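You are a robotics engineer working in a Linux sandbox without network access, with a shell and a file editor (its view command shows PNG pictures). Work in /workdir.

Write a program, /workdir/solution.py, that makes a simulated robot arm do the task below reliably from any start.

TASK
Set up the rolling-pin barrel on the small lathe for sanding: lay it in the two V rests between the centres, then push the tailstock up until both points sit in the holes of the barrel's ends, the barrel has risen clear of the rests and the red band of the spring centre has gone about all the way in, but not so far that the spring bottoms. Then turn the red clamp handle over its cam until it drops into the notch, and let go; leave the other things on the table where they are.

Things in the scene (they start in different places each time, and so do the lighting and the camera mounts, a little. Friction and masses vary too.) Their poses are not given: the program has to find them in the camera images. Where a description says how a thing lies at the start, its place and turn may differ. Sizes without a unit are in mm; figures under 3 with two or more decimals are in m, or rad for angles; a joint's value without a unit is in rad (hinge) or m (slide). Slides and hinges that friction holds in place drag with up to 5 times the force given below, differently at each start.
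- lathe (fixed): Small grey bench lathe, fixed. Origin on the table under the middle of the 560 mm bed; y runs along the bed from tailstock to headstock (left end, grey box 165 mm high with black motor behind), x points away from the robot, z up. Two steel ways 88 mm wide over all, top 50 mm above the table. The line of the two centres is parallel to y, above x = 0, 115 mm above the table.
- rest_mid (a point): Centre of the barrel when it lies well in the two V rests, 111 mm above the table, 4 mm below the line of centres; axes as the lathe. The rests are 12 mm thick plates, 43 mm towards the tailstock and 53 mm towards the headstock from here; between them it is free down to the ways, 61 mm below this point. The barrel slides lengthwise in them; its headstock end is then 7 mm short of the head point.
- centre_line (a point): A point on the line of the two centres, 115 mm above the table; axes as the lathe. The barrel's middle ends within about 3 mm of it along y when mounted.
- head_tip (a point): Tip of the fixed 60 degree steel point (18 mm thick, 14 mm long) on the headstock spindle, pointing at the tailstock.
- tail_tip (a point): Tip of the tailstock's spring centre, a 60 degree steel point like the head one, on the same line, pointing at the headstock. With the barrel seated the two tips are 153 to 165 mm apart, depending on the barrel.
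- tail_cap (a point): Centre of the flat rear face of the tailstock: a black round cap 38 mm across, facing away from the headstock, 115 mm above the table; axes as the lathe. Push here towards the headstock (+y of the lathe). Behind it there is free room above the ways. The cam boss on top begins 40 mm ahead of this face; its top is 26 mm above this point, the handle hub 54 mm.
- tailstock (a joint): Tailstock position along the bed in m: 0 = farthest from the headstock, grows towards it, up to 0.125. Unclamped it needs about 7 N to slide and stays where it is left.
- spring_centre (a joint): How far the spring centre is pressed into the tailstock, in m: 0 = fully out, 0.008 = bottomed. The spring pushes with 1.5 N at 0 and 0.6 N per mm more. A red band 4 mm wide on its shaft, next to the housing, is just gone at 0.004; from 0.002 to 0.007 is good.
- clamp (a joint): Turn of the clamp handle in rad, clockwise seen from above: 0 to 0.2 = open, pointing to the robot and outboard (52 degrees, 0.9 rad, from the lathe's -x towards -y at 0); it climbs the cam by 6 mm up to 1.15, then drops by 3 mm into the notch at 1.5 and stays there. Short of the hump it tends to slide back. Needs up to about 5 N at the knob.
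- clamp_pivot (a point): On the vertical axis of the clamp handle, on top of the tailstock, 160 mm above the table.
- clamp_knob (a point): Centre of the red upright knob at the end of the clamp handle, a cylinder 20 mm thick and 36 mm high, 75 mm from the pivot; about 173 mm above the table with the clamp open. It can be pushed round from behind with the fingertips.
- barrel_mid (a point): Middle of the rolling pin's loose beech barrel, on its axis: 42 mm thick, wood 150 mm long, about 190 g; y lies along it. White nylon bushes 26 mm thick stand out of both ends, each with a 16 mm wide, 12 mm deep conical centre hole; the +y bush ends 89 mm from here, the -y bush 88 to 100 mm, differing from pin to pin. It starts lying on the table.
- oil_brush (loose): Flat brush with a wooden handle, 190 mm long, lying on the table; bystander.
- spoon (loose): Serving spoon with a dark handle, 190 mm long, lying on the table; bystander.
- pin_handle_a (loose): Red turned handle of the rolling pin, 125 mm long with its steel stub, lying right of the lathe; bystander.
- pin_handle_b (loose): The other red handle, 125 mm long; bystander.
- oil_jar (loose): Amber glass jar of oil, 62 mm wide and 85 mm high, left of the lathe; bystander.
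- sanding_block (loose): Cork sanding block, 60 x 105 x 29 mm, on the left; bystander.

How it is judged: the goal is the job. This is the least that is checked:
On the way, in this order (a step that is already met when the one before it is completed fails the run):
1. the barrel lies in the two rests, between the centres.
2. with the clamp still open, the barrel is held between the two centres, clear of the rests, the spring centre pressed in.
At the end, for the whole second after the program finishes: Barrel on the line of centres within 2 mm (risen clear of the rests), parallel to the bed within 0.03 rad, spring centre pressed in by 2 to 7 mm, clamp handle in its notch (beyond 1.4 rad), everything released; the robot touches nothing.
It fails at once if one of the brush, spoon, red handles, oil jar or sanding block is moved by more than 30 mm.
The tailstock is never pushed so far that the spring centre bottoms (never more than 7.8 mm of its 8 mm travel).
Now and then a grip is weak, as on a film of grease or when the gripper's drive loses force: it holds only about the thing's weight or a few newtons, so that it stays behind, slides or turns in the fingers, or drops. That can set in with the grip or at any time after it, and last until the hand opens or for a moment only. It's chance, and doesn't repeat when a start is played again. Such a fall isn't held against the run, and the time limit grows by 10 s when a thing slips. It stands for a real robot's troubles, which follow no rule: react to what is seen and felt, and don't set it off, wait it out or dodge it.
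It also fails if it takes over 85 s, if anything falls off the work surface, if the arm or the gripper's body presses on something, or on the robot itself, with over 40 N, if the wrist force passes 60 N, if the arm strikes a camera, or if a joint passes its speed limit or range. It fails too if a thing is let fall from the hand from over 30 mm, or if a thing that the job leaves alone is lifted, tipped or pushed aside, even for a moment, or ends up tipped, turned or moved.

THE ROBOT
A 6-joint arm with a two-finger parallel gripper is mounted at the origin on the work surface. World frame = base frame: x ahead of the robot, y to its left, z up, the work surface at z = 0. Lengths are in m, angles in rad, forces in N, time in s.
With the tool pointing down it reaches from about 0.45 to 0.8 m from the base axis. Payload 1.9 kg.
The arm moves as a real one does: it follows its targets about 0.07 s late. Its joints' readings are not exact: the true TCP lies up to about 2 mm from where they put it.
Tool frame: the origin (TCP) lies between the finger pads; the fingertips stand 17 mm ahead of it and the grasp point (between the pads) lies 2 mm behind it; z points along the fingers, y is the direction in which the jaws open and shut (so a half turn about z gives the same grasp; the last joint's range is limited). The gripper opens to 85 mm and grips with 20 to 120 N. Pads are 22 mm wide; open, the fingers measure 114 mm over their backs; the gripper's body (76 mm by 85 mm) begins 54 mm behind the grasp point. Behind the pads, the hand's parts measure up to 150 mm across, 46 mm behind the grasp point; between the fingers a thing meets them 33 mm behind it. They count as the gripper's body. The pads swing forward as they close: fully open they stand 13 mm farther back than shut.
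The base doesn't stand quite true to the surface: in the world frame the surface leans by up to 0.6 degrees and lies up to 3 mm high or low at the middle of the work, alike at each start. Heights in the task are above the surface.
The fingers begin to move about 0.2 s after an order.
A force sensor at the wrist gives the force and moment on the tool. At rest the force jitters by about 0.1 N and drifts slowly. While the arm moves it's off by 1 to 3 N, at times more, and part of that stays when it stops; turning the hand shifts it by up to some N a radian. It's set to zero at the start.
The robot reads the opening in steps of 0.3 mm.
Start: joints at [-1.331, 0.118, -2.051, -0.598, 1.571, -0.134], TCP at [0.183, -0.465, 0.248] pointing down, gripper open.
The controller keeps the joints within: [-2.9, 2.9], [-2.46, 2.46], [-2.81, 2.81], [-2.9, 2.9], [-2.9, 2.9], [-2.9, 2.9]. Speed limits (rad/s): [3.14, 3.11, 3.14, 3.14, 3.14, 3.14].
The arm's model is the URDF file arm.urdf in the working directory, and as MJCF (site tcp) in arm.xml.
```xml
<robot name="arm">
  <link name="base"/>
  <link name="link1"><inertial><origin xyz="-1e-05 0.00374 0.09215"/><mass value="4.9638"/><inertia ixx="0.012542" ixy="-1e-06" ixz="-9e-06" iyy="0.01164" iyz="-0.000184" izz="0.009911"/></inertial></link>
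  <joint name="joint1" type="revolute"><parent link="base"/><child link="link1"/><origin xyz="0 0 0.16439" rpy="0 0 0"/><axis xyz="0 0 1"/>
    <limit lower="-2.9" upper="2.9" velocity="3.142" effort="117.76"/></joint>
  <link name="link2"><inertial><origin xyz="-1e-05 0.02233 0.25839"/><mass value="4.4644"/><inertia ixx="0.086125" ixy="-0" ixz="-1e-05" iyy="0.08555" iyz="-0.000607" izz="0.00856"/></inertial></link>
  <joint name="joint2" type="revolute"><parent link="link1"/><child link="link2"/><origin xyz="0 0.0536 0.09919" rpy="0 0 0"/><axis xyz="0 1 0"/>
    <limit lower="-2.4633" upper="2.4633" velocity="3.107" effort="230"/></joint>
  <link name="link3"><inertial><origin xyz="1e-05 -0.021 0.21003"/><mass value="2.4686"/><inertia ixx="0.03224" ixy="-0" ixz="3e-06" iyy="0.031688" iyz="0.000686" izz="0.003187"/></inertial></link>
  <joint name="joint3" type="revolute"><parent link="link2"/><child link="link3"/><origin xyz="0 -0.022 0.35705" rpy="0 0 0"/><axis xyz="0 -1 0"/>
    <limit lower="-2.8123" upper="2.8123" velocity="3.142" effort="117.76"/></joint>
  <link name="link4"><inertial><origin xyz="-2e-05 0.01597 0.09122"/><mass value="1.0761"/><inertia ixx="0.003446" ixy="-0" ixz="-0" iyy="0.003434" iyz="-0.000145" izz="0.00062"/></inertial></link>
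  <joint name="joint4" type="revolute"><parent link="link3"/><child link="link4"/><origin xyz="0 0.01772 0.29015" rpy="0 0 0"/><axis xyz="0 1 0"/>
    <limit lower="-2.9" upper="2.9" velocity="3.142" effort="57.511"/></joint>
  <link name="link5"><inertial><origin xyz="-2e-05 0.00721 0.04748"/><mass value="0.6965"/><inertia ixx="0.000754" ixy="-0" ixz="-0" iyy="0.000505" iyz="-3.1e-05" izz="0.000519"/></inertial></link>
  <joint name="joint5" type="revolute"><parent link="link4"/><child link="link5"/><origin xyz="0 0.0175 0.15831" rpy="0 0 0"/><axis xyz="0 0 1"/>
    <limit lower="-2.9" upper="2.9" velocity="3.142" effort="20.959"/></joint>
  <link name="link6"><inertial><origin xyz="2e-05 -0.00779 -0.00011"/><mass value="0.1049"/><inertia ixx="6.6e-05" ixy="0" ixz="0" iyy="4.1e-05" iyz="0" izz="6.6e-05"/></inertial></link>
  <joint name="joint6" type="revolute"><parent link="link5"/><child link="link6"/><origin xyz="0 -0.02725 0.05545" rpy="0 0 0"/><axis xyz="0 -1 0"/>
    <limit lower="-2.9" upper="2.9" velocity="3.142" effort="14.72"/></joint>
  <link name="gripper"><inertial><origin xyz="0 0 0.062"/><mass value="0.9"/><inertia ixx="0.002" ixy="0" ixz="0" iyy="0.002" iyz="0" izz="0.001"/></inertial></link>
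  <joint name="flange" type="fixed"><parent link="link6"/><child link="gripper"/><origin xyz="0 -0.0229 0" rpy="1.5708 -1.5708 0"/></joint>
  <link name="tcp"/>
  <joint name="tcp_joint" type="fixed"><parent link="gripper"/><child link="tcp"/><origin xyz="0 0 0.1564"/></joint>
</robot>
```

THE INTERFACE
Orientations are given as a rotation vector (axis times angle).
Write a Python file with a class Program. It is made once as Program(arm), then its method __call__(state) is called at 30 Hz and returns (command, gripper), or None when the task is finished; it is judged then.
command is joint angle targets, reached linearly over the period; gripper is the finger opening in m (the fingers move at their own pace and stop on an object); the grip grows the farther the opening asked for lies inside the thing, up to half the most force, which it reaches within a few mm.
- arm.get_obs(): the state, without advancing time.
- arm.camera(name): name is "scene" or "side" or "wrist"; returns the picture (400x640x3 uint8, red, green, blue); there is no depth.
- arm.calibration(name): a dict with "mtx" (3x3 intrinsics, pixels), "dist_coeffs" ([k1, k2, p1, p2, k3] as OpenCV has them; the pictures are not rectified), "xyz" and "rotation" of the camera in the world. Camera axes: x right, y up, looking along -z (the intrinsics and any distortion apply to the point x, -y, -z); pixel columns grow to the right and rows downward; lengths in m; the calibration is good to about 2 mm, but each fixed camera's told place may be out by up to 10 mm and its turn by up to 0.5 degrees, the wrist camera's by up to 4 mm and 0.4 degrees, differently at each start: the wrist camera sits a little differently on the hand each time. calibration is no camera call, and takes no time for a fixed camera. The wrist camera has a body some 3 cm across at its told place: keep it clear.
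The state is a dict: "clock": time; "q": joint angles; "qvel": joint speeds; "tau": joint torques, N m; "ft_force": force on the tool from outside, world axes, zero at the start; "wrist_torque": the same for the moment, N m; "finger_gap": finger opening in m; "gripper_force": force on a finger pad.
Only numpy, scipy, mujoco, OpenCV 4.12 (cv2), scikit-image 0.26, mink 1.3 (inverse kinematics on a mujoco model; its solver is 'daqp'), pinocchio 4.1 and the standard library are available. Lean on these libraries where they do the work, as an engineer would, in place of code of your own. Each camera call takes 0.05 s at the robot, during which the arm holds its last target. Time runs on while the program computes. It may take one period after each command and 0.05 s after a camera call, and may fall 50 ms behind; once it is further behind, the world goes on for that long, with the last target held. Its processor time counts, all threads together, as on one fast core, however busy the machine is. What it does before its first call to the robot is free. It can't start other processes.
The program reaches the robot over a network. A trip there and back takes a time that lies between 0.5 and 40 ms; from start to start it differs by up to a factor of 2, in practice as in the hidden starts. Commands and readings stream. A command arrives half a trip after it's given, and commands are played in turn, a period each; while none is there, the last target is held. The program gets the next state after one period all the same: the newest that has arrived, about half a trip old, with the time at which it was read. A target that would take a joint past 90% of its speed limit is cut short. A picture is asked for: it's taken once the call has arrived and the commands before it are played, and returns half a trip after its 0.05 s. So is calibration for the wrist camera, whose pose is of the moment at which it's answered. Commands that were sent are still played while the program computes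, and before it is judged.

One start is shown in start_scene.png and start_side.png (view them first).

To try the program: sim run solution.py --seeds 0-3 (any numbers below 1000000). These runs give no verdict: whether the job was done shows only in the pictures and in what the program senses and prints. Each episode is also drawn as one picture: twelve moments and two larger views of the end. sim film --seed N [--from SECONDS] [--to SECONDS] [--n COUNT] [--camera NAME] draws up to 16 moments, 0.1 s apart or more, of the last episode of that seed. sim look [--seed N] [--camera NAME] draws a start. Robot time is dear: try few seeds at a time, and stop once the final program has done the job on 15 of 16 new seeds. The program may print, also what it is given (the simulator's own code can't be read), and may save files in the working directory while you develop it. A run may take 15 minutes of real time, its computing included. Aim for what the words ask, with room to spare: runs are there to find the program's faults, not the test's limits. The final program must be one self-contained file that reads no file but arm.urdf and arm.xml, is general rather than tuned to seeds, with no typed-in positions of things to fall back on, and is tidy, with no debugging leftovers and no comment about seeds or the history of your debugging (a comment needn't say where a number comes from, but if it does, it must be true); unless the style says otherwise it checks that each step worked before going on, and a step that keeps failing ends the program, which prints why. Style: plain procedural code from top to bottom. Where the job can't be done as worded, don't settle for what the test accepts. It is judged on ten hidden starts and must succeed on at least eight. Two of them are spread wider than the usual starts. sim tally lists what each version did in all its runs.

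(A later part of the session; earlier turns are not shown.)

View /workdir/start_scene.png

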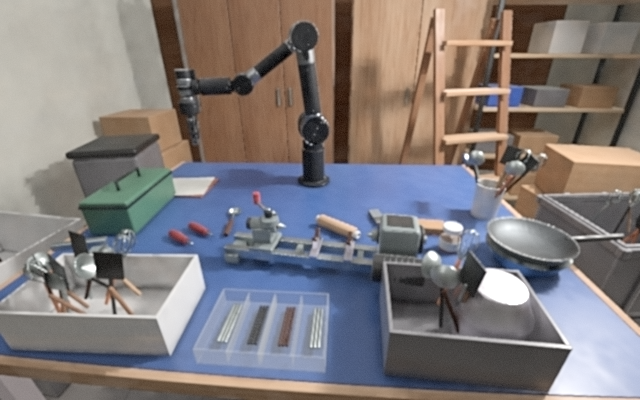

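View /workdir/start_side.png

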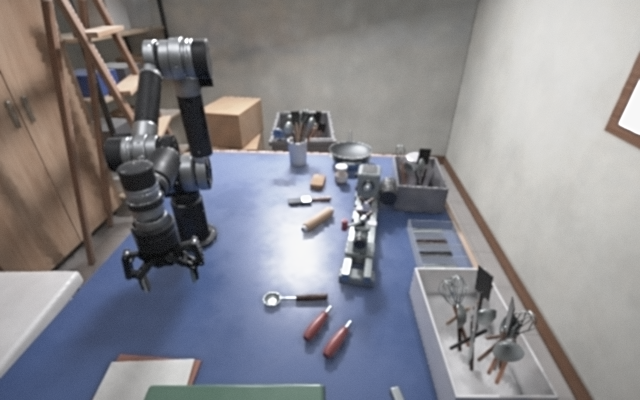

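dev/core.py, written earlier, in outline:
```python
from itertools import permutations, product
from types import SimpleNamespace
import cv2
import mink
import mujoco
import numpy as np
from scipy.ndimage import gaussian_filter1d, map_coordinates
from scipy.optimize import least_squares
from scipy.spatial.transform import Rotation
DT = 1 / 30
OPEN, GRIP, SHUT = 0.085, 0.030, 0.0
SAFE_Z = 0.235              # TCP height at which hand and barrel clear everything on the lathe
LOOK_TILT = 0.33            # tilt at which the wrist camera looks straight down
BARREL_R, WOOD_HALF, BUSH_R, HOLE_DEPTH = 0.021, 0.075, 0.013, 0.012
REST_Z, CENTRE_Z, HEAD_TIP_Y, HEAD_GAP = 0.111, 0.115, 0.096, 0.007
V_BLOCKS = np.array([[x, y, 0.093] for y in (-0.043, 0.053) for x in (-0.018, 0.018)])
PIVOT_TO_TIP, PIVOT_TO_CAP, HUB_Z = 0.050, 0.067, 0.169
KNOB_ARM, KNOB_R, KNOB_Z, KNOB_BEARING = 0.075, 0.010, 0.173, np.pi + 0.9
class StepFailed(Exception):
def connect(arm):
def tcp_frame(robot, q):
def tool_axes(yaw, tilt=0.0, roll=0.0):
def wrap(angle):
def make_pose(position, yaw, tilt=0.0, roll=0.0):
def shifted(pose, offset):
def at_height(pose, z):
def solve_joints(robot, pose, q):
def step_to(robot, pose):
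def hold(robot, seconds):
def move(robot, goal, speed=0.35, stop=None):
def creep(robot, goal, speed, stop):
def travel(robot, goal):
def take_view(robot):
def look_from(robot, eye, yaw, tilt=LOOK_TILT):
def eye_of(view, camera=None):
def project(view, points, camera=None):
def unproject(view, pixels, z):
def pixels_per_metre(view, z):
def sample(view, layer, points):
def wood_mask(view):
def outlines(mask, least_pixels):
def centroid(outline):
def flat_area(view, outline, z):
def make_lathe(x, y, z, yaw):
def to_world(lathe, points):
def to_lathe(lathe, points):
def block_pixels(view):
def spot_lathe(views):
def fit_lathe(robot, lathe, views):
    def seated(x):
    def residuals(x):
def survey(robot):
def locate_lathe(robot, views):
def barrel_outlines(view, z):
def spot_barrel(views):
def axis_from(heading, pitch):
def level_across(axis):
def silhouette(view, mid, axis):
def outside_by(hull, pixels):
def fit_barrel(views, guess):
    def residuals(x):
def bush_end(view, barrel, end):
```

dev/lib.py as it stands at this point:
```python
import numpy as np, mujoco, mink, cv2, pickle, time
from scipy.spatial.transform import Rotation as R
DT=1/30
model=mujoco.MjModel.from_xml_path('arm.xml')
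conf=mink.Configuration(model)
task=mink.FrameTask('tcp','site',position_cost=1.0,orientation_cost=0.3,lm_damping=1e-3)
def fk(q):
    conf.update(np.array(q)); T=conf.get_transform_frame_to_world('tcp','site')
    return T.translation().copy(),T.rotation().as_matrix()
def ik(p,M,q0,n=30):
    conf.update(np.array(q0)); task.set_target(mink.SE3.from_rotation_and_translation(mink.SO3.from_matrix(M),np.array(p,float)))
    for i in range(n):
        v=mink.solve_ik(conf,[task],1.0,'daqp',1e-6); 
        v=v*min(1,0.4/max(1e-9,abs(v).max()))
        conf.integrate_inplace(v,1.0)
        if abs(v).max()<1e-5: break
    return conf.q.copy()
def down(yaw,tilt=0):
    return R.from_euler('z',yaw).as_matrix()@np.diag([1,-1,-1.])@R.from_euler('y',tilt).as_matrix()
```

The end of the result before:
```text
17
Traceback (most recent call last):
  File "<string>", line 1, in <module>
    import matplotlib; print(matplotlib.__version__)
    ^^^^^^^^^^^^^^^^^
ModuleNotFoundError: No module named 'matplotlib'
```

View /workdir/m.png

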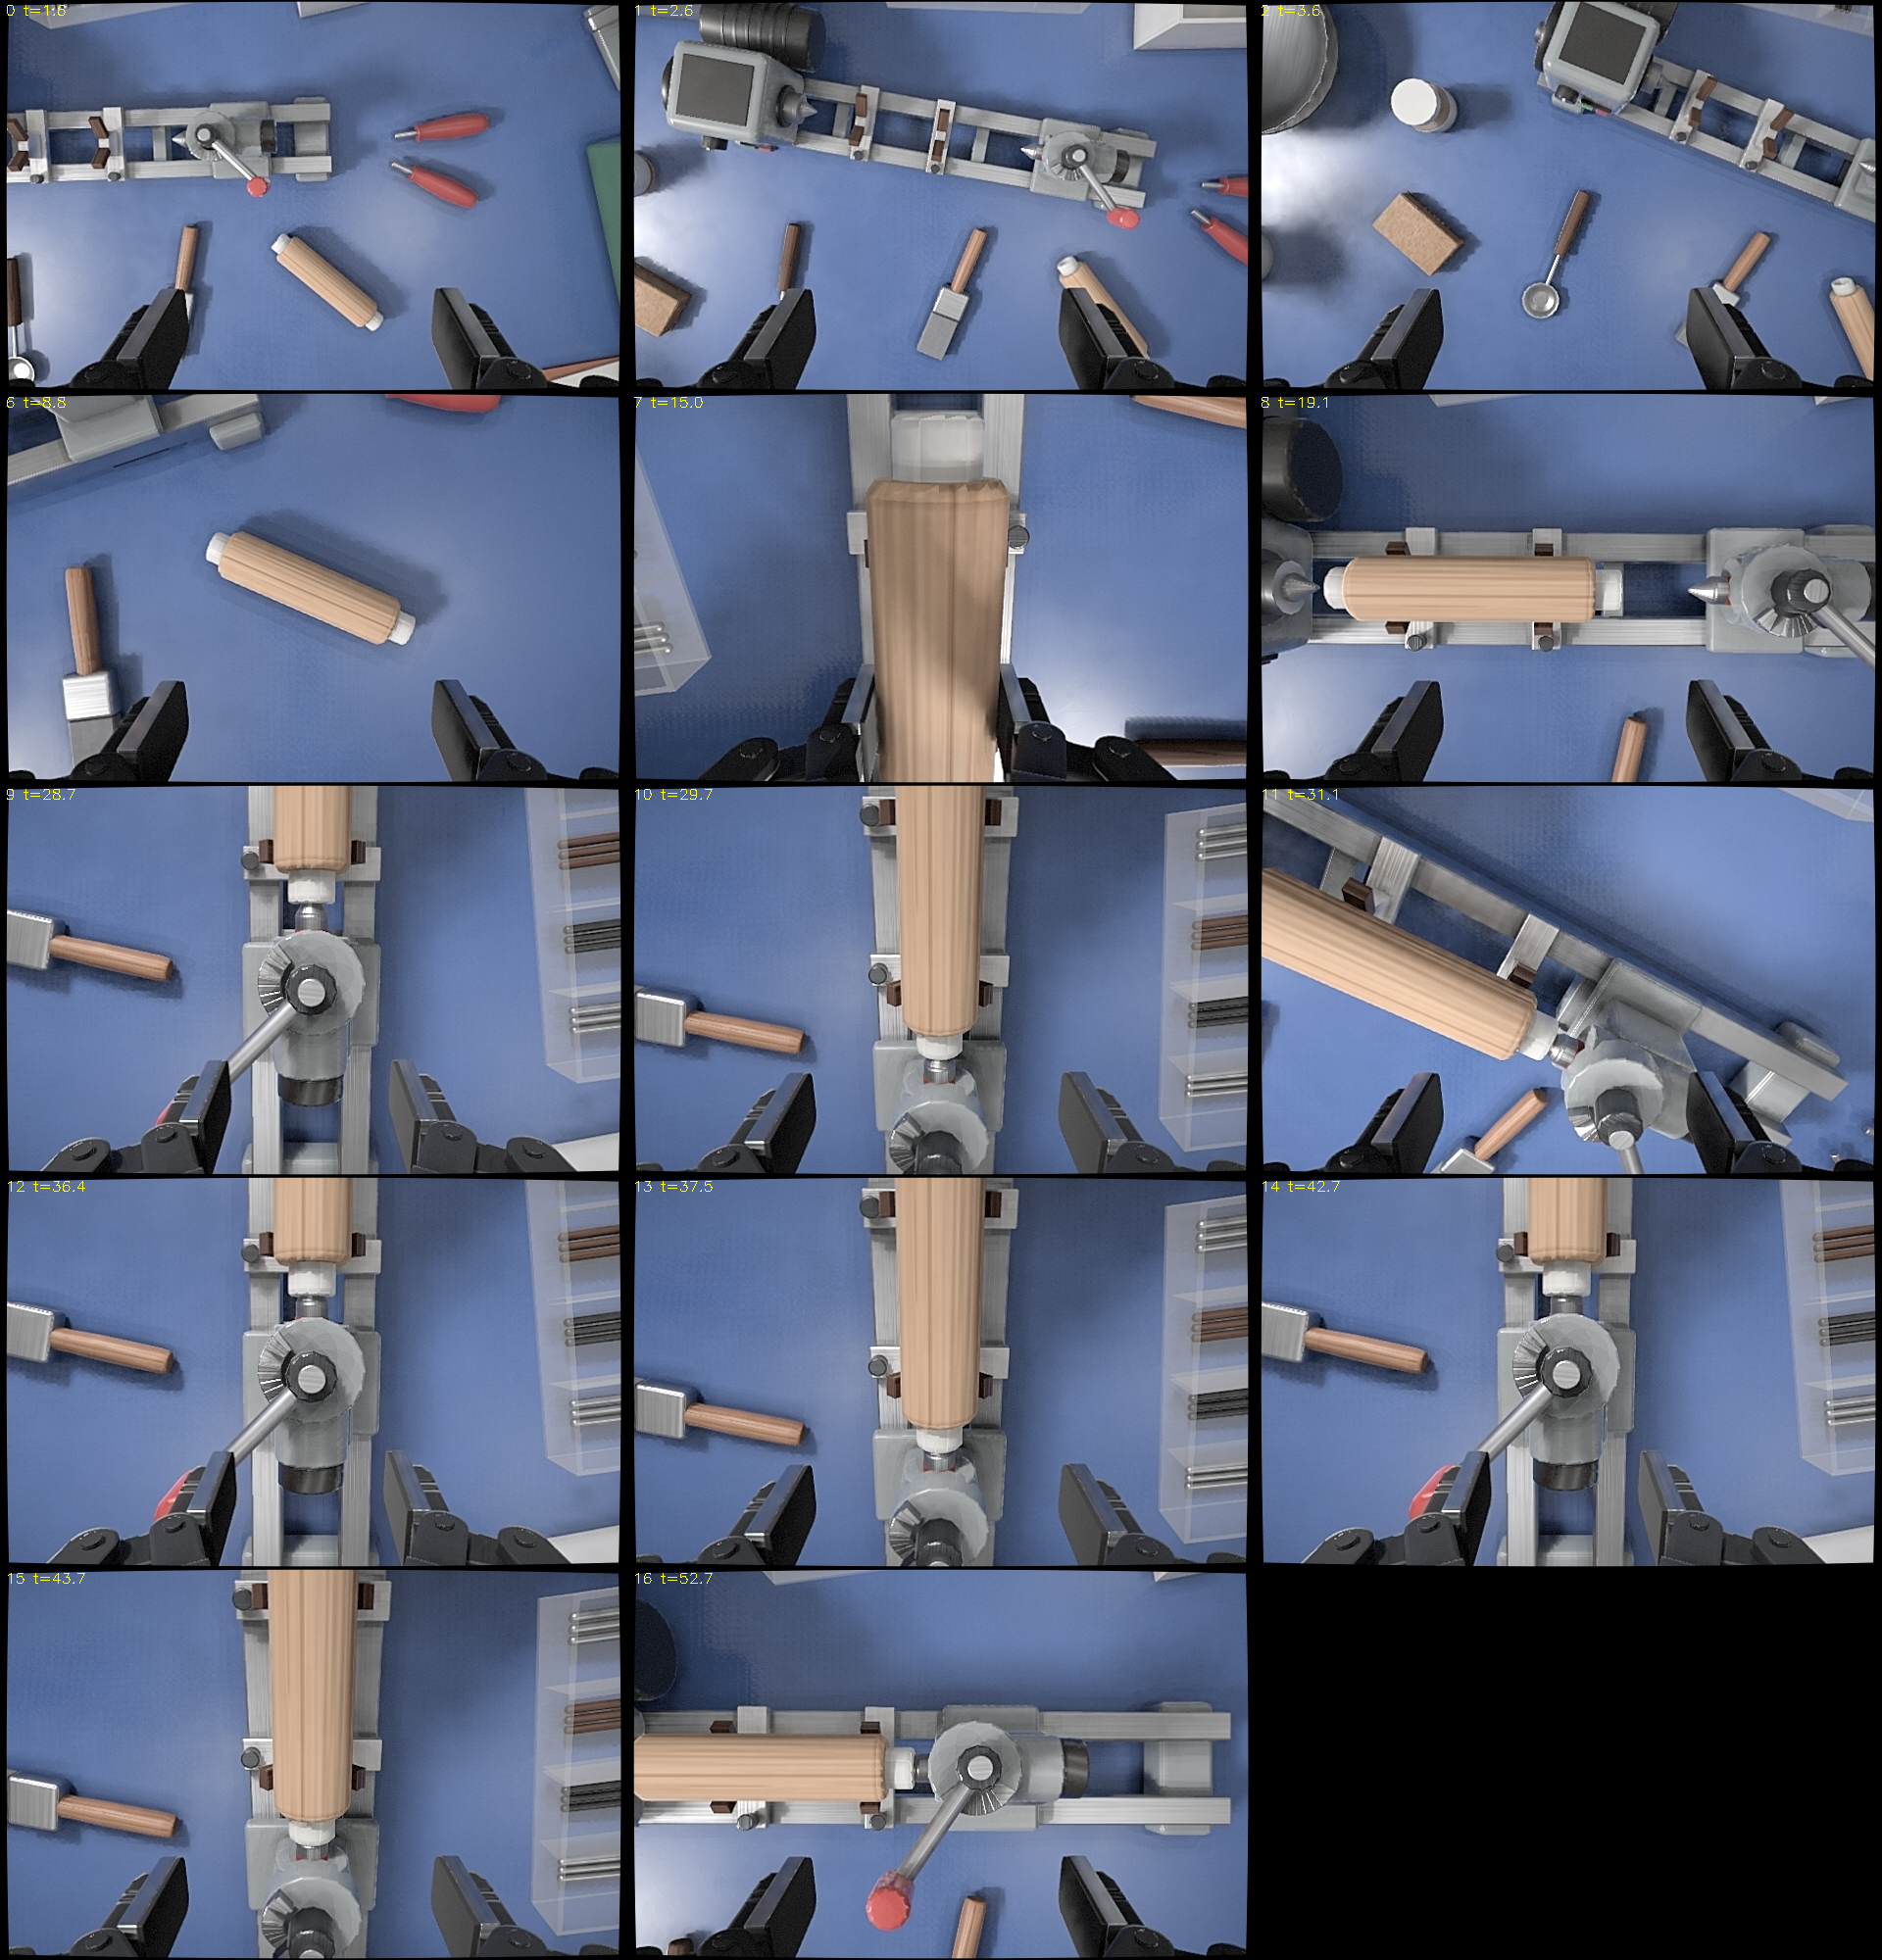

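```bash
cd /workdir; cat > dev/plot.py <<'E'
import sys; sys.path.insert(0,'dev')
from core import *
import lib,pickle,glob
def plot(series,x,w=1200,h=260,title=''):
    im=np.full((h,w,3),255,np.uint8); lo=min(s.min() for s in series);hi=max(s.max() for s in series)+1e-6
    X=lambda v:(v-x.min())/(x.max()-x.min())*(w-60)+50;Y=lambda v:h-20-(v-lo)/(hi-lo)*(h-35)
    for t in np.linspace(lo,hi,7): cv2.line(im,(50,int(Y(t))),(w,int(Y(t))),(220,)*3);cv2.putText(im,'%.1f'%t,(0,int(Y(t))),0,.4,(0,0,0))
    for t in np.linspace(x.min(),x.max(),13): cv2.line(im,(int(X(t)),0),(int(X(t)),h),(220,)*3);cv2.putText(im,'%.1f'%t,(int(X(t))-10,h-4),0,.4,(0,0,0))
    for s,c in zip(series,[(0,0,255),(0,160,0),(255,0,0),(0,0,0)]): cv2.polylines(im,[np.c_[X(x),Y(s)].astype(np.int32)],False,c)
    cv2.putText(im,title,(60,12),0,.45,(0,0,0));return im
def load(f):
    f=f if f!='-' else sorted(glob.glob('data/r_*'))[-1]
    d=pickle.load(open(f,'rb'));la=d['extra']['lathe']
    t=np.array([s['clock'] for s,p in d['log']]);F=np.array([s['ft_force'] for s,p in d['log']])@la.axes
    P=to_lathe(la,np.array([lib.fk(s['q'])[0] for s,p in d['log']]));C=to_lathe(la,np.array([p[:3] for s,p in d['log']]))
    return d,t,F,P,C
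if __name__=='__main__':
    d,t,F,P,C=load(sys.argv[1]);ims=[]
    for a in sys.argv[2:]:
        a,b=map(float,a.split(':'));m=(t>a)&(t<b)
        ims+=[plot(F[m].T,t[m],title='F lathe xyz'),plot(((C-P)[m].T*1e3).clip(-5,5),t[m],h=150,title='cmd-meas mm')]
    cv2.imwrite('m.png',np.vstack(ims))
E
python dev/plot.py - 11:18 21:27.5 32.5:41.5 45:51; python -c "
import pickle,glob,cv2,numpy as np
V=pickle.load(open(sorted(glob.glob('data/r_*'))[-1],'rb'))['views']
def c(i,x,y,w=100,h=130,k=4): return cv2.resize(V[i]['image'][y:y+h,x:x+w,::-1],None,fx=k,fy=k,interpolation=cv2.INTER_CUBIC)
cv2.imwrite('m2.png',np.vstack([np.hstack([c(i,268,90) for i in (9,12,14)]),np.hstack([c(i,268,240) for i in (10,13,15)]),np.hstack([c(8,410,140),c(11,270,220),c(16,270,140)])]))
"
```

View /workdir/m.png

View /workdir/m2.png

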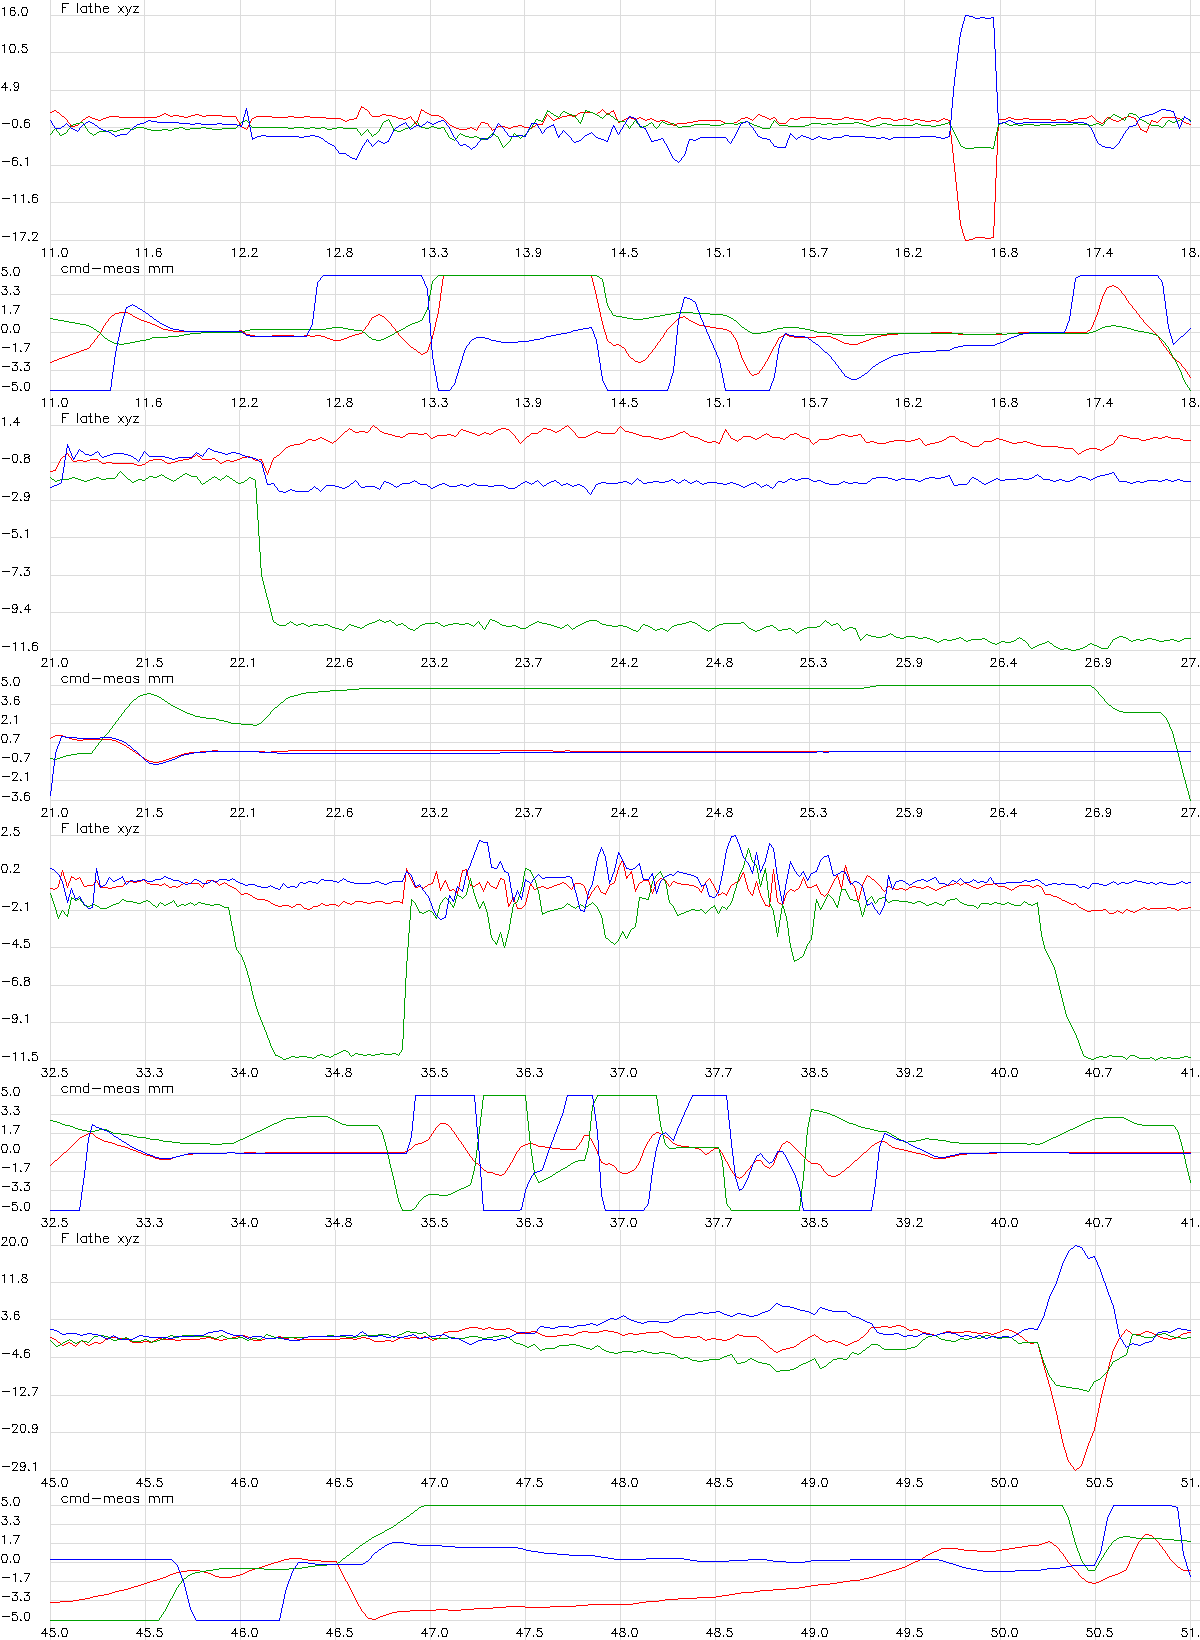

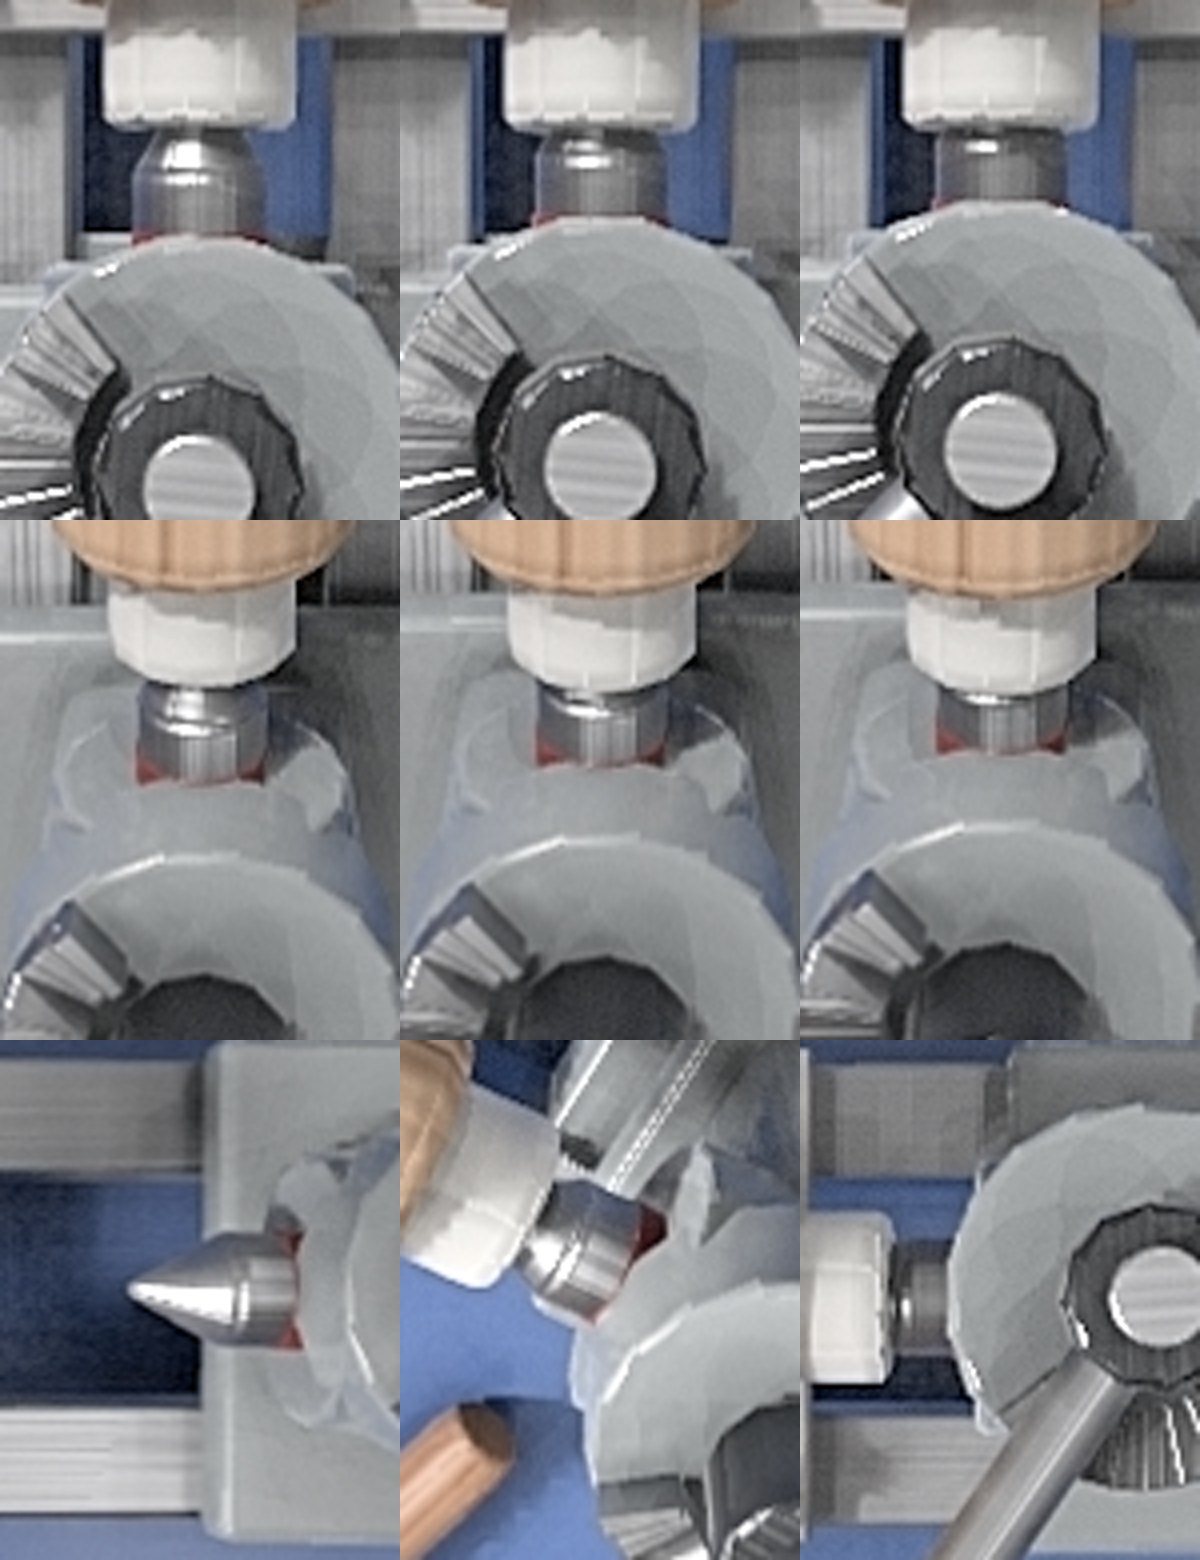

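```bash
cd /workdir; cat > dev/off.py <<'E'
import sys; sys.path.insert(0,'dev')
from core import *
import pickle,glob,lib
np.set_printoptions(precision=4,suppress=True,linewidth=150)
def mk(v):
    image=v['image'].astype(np.float32)
    red, green, blue = cv2.split(cv2.GaussianBlur(image, (3, 3), 0))
    total = red + green + blue + 30
    return SimpleNamespace(image=image, warmth=(red - blue) / total, redness=(red - 2 * green + blue) / total,position=v['position'],axes=v['axes'],camera=v['camera'],t=v['t'])
def load(f='-'):
    f=f if f!='-' else sorted(glob.glob('data/r_*'))[-1]
    d=pickle.load(open(f,'rb')); return d,[mk(v) for v in d['views']],d['extra'].get('lathe')
E
cat > dev/g3.py <<'E'
from off import *
d,V,la=load()
def hub(v,z=HUB_Z):
    k=0.0005
    X,Y=np.meshgrid(np.arange(-.018,.018,k),np.arange(-.25,-.07,k))
    im=sample(v,v.image[...,1],to_world(la,np.stack([X,Y,X*0+z],-1)))
    r=np.hypot(*np.meshgrid(*[np.arange(-20,21)*k]*2))
    T=(r<0.007)/np.sum(r<.007)-((r>=.007)&(r<.0095))/np.sum((r>=.007)&(r<.0095))
    s=cv2.matchTemplate(im,T.astype(np.float32),cv2.TM_CCORR);i,j=np.unravel_index(s.argmax(),s.shape)
    return X[i+20,j+20],Y[i+20,j+20],s.max()
for i in (0,1,8,9,11,12,14,16):
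    v=V[i];h=hub(v)
    b=SimpleNamespace(mid=to_world(la,[0,.019,.115]),axis=la.axes[:,1]);e=.019-bush_end(v,b,-1)
    print(i,np.array(h),round(e,4),'c',round(h[1]+.05-e-.012,4))
for s,p in d['log']:
    if any(abs(s['clock']-t)<.017 for t in (22.1,22.2,22.23,22.27,22.3,22.5,27.2,35.1,41.2)):
        P,M=lib.fk(s['q']);print(round(s['clock'],2),to_lathe(la,P+M@[.011,0,.017]),to_lathe(la,p[:3]+tool_axes(*p[3:])@[.011,0,.017]),s['ft_force']@la.axes,s['finger_gap'])
E
cd /workdir; PYTHONPATH=dev python dev/g3.py
```

```text
Traceback (most recent call last):
  File "/workdir/dev/g3.py", line 1, in <module>
    from off import *
  File "/workdir/dev/off.py", line 2, in <module>
    from core import *
  File "/workdir/dev/core.py", line 11, in <module>
    import cv2
ModuleNotFoundError: No module named 'cv2'
```

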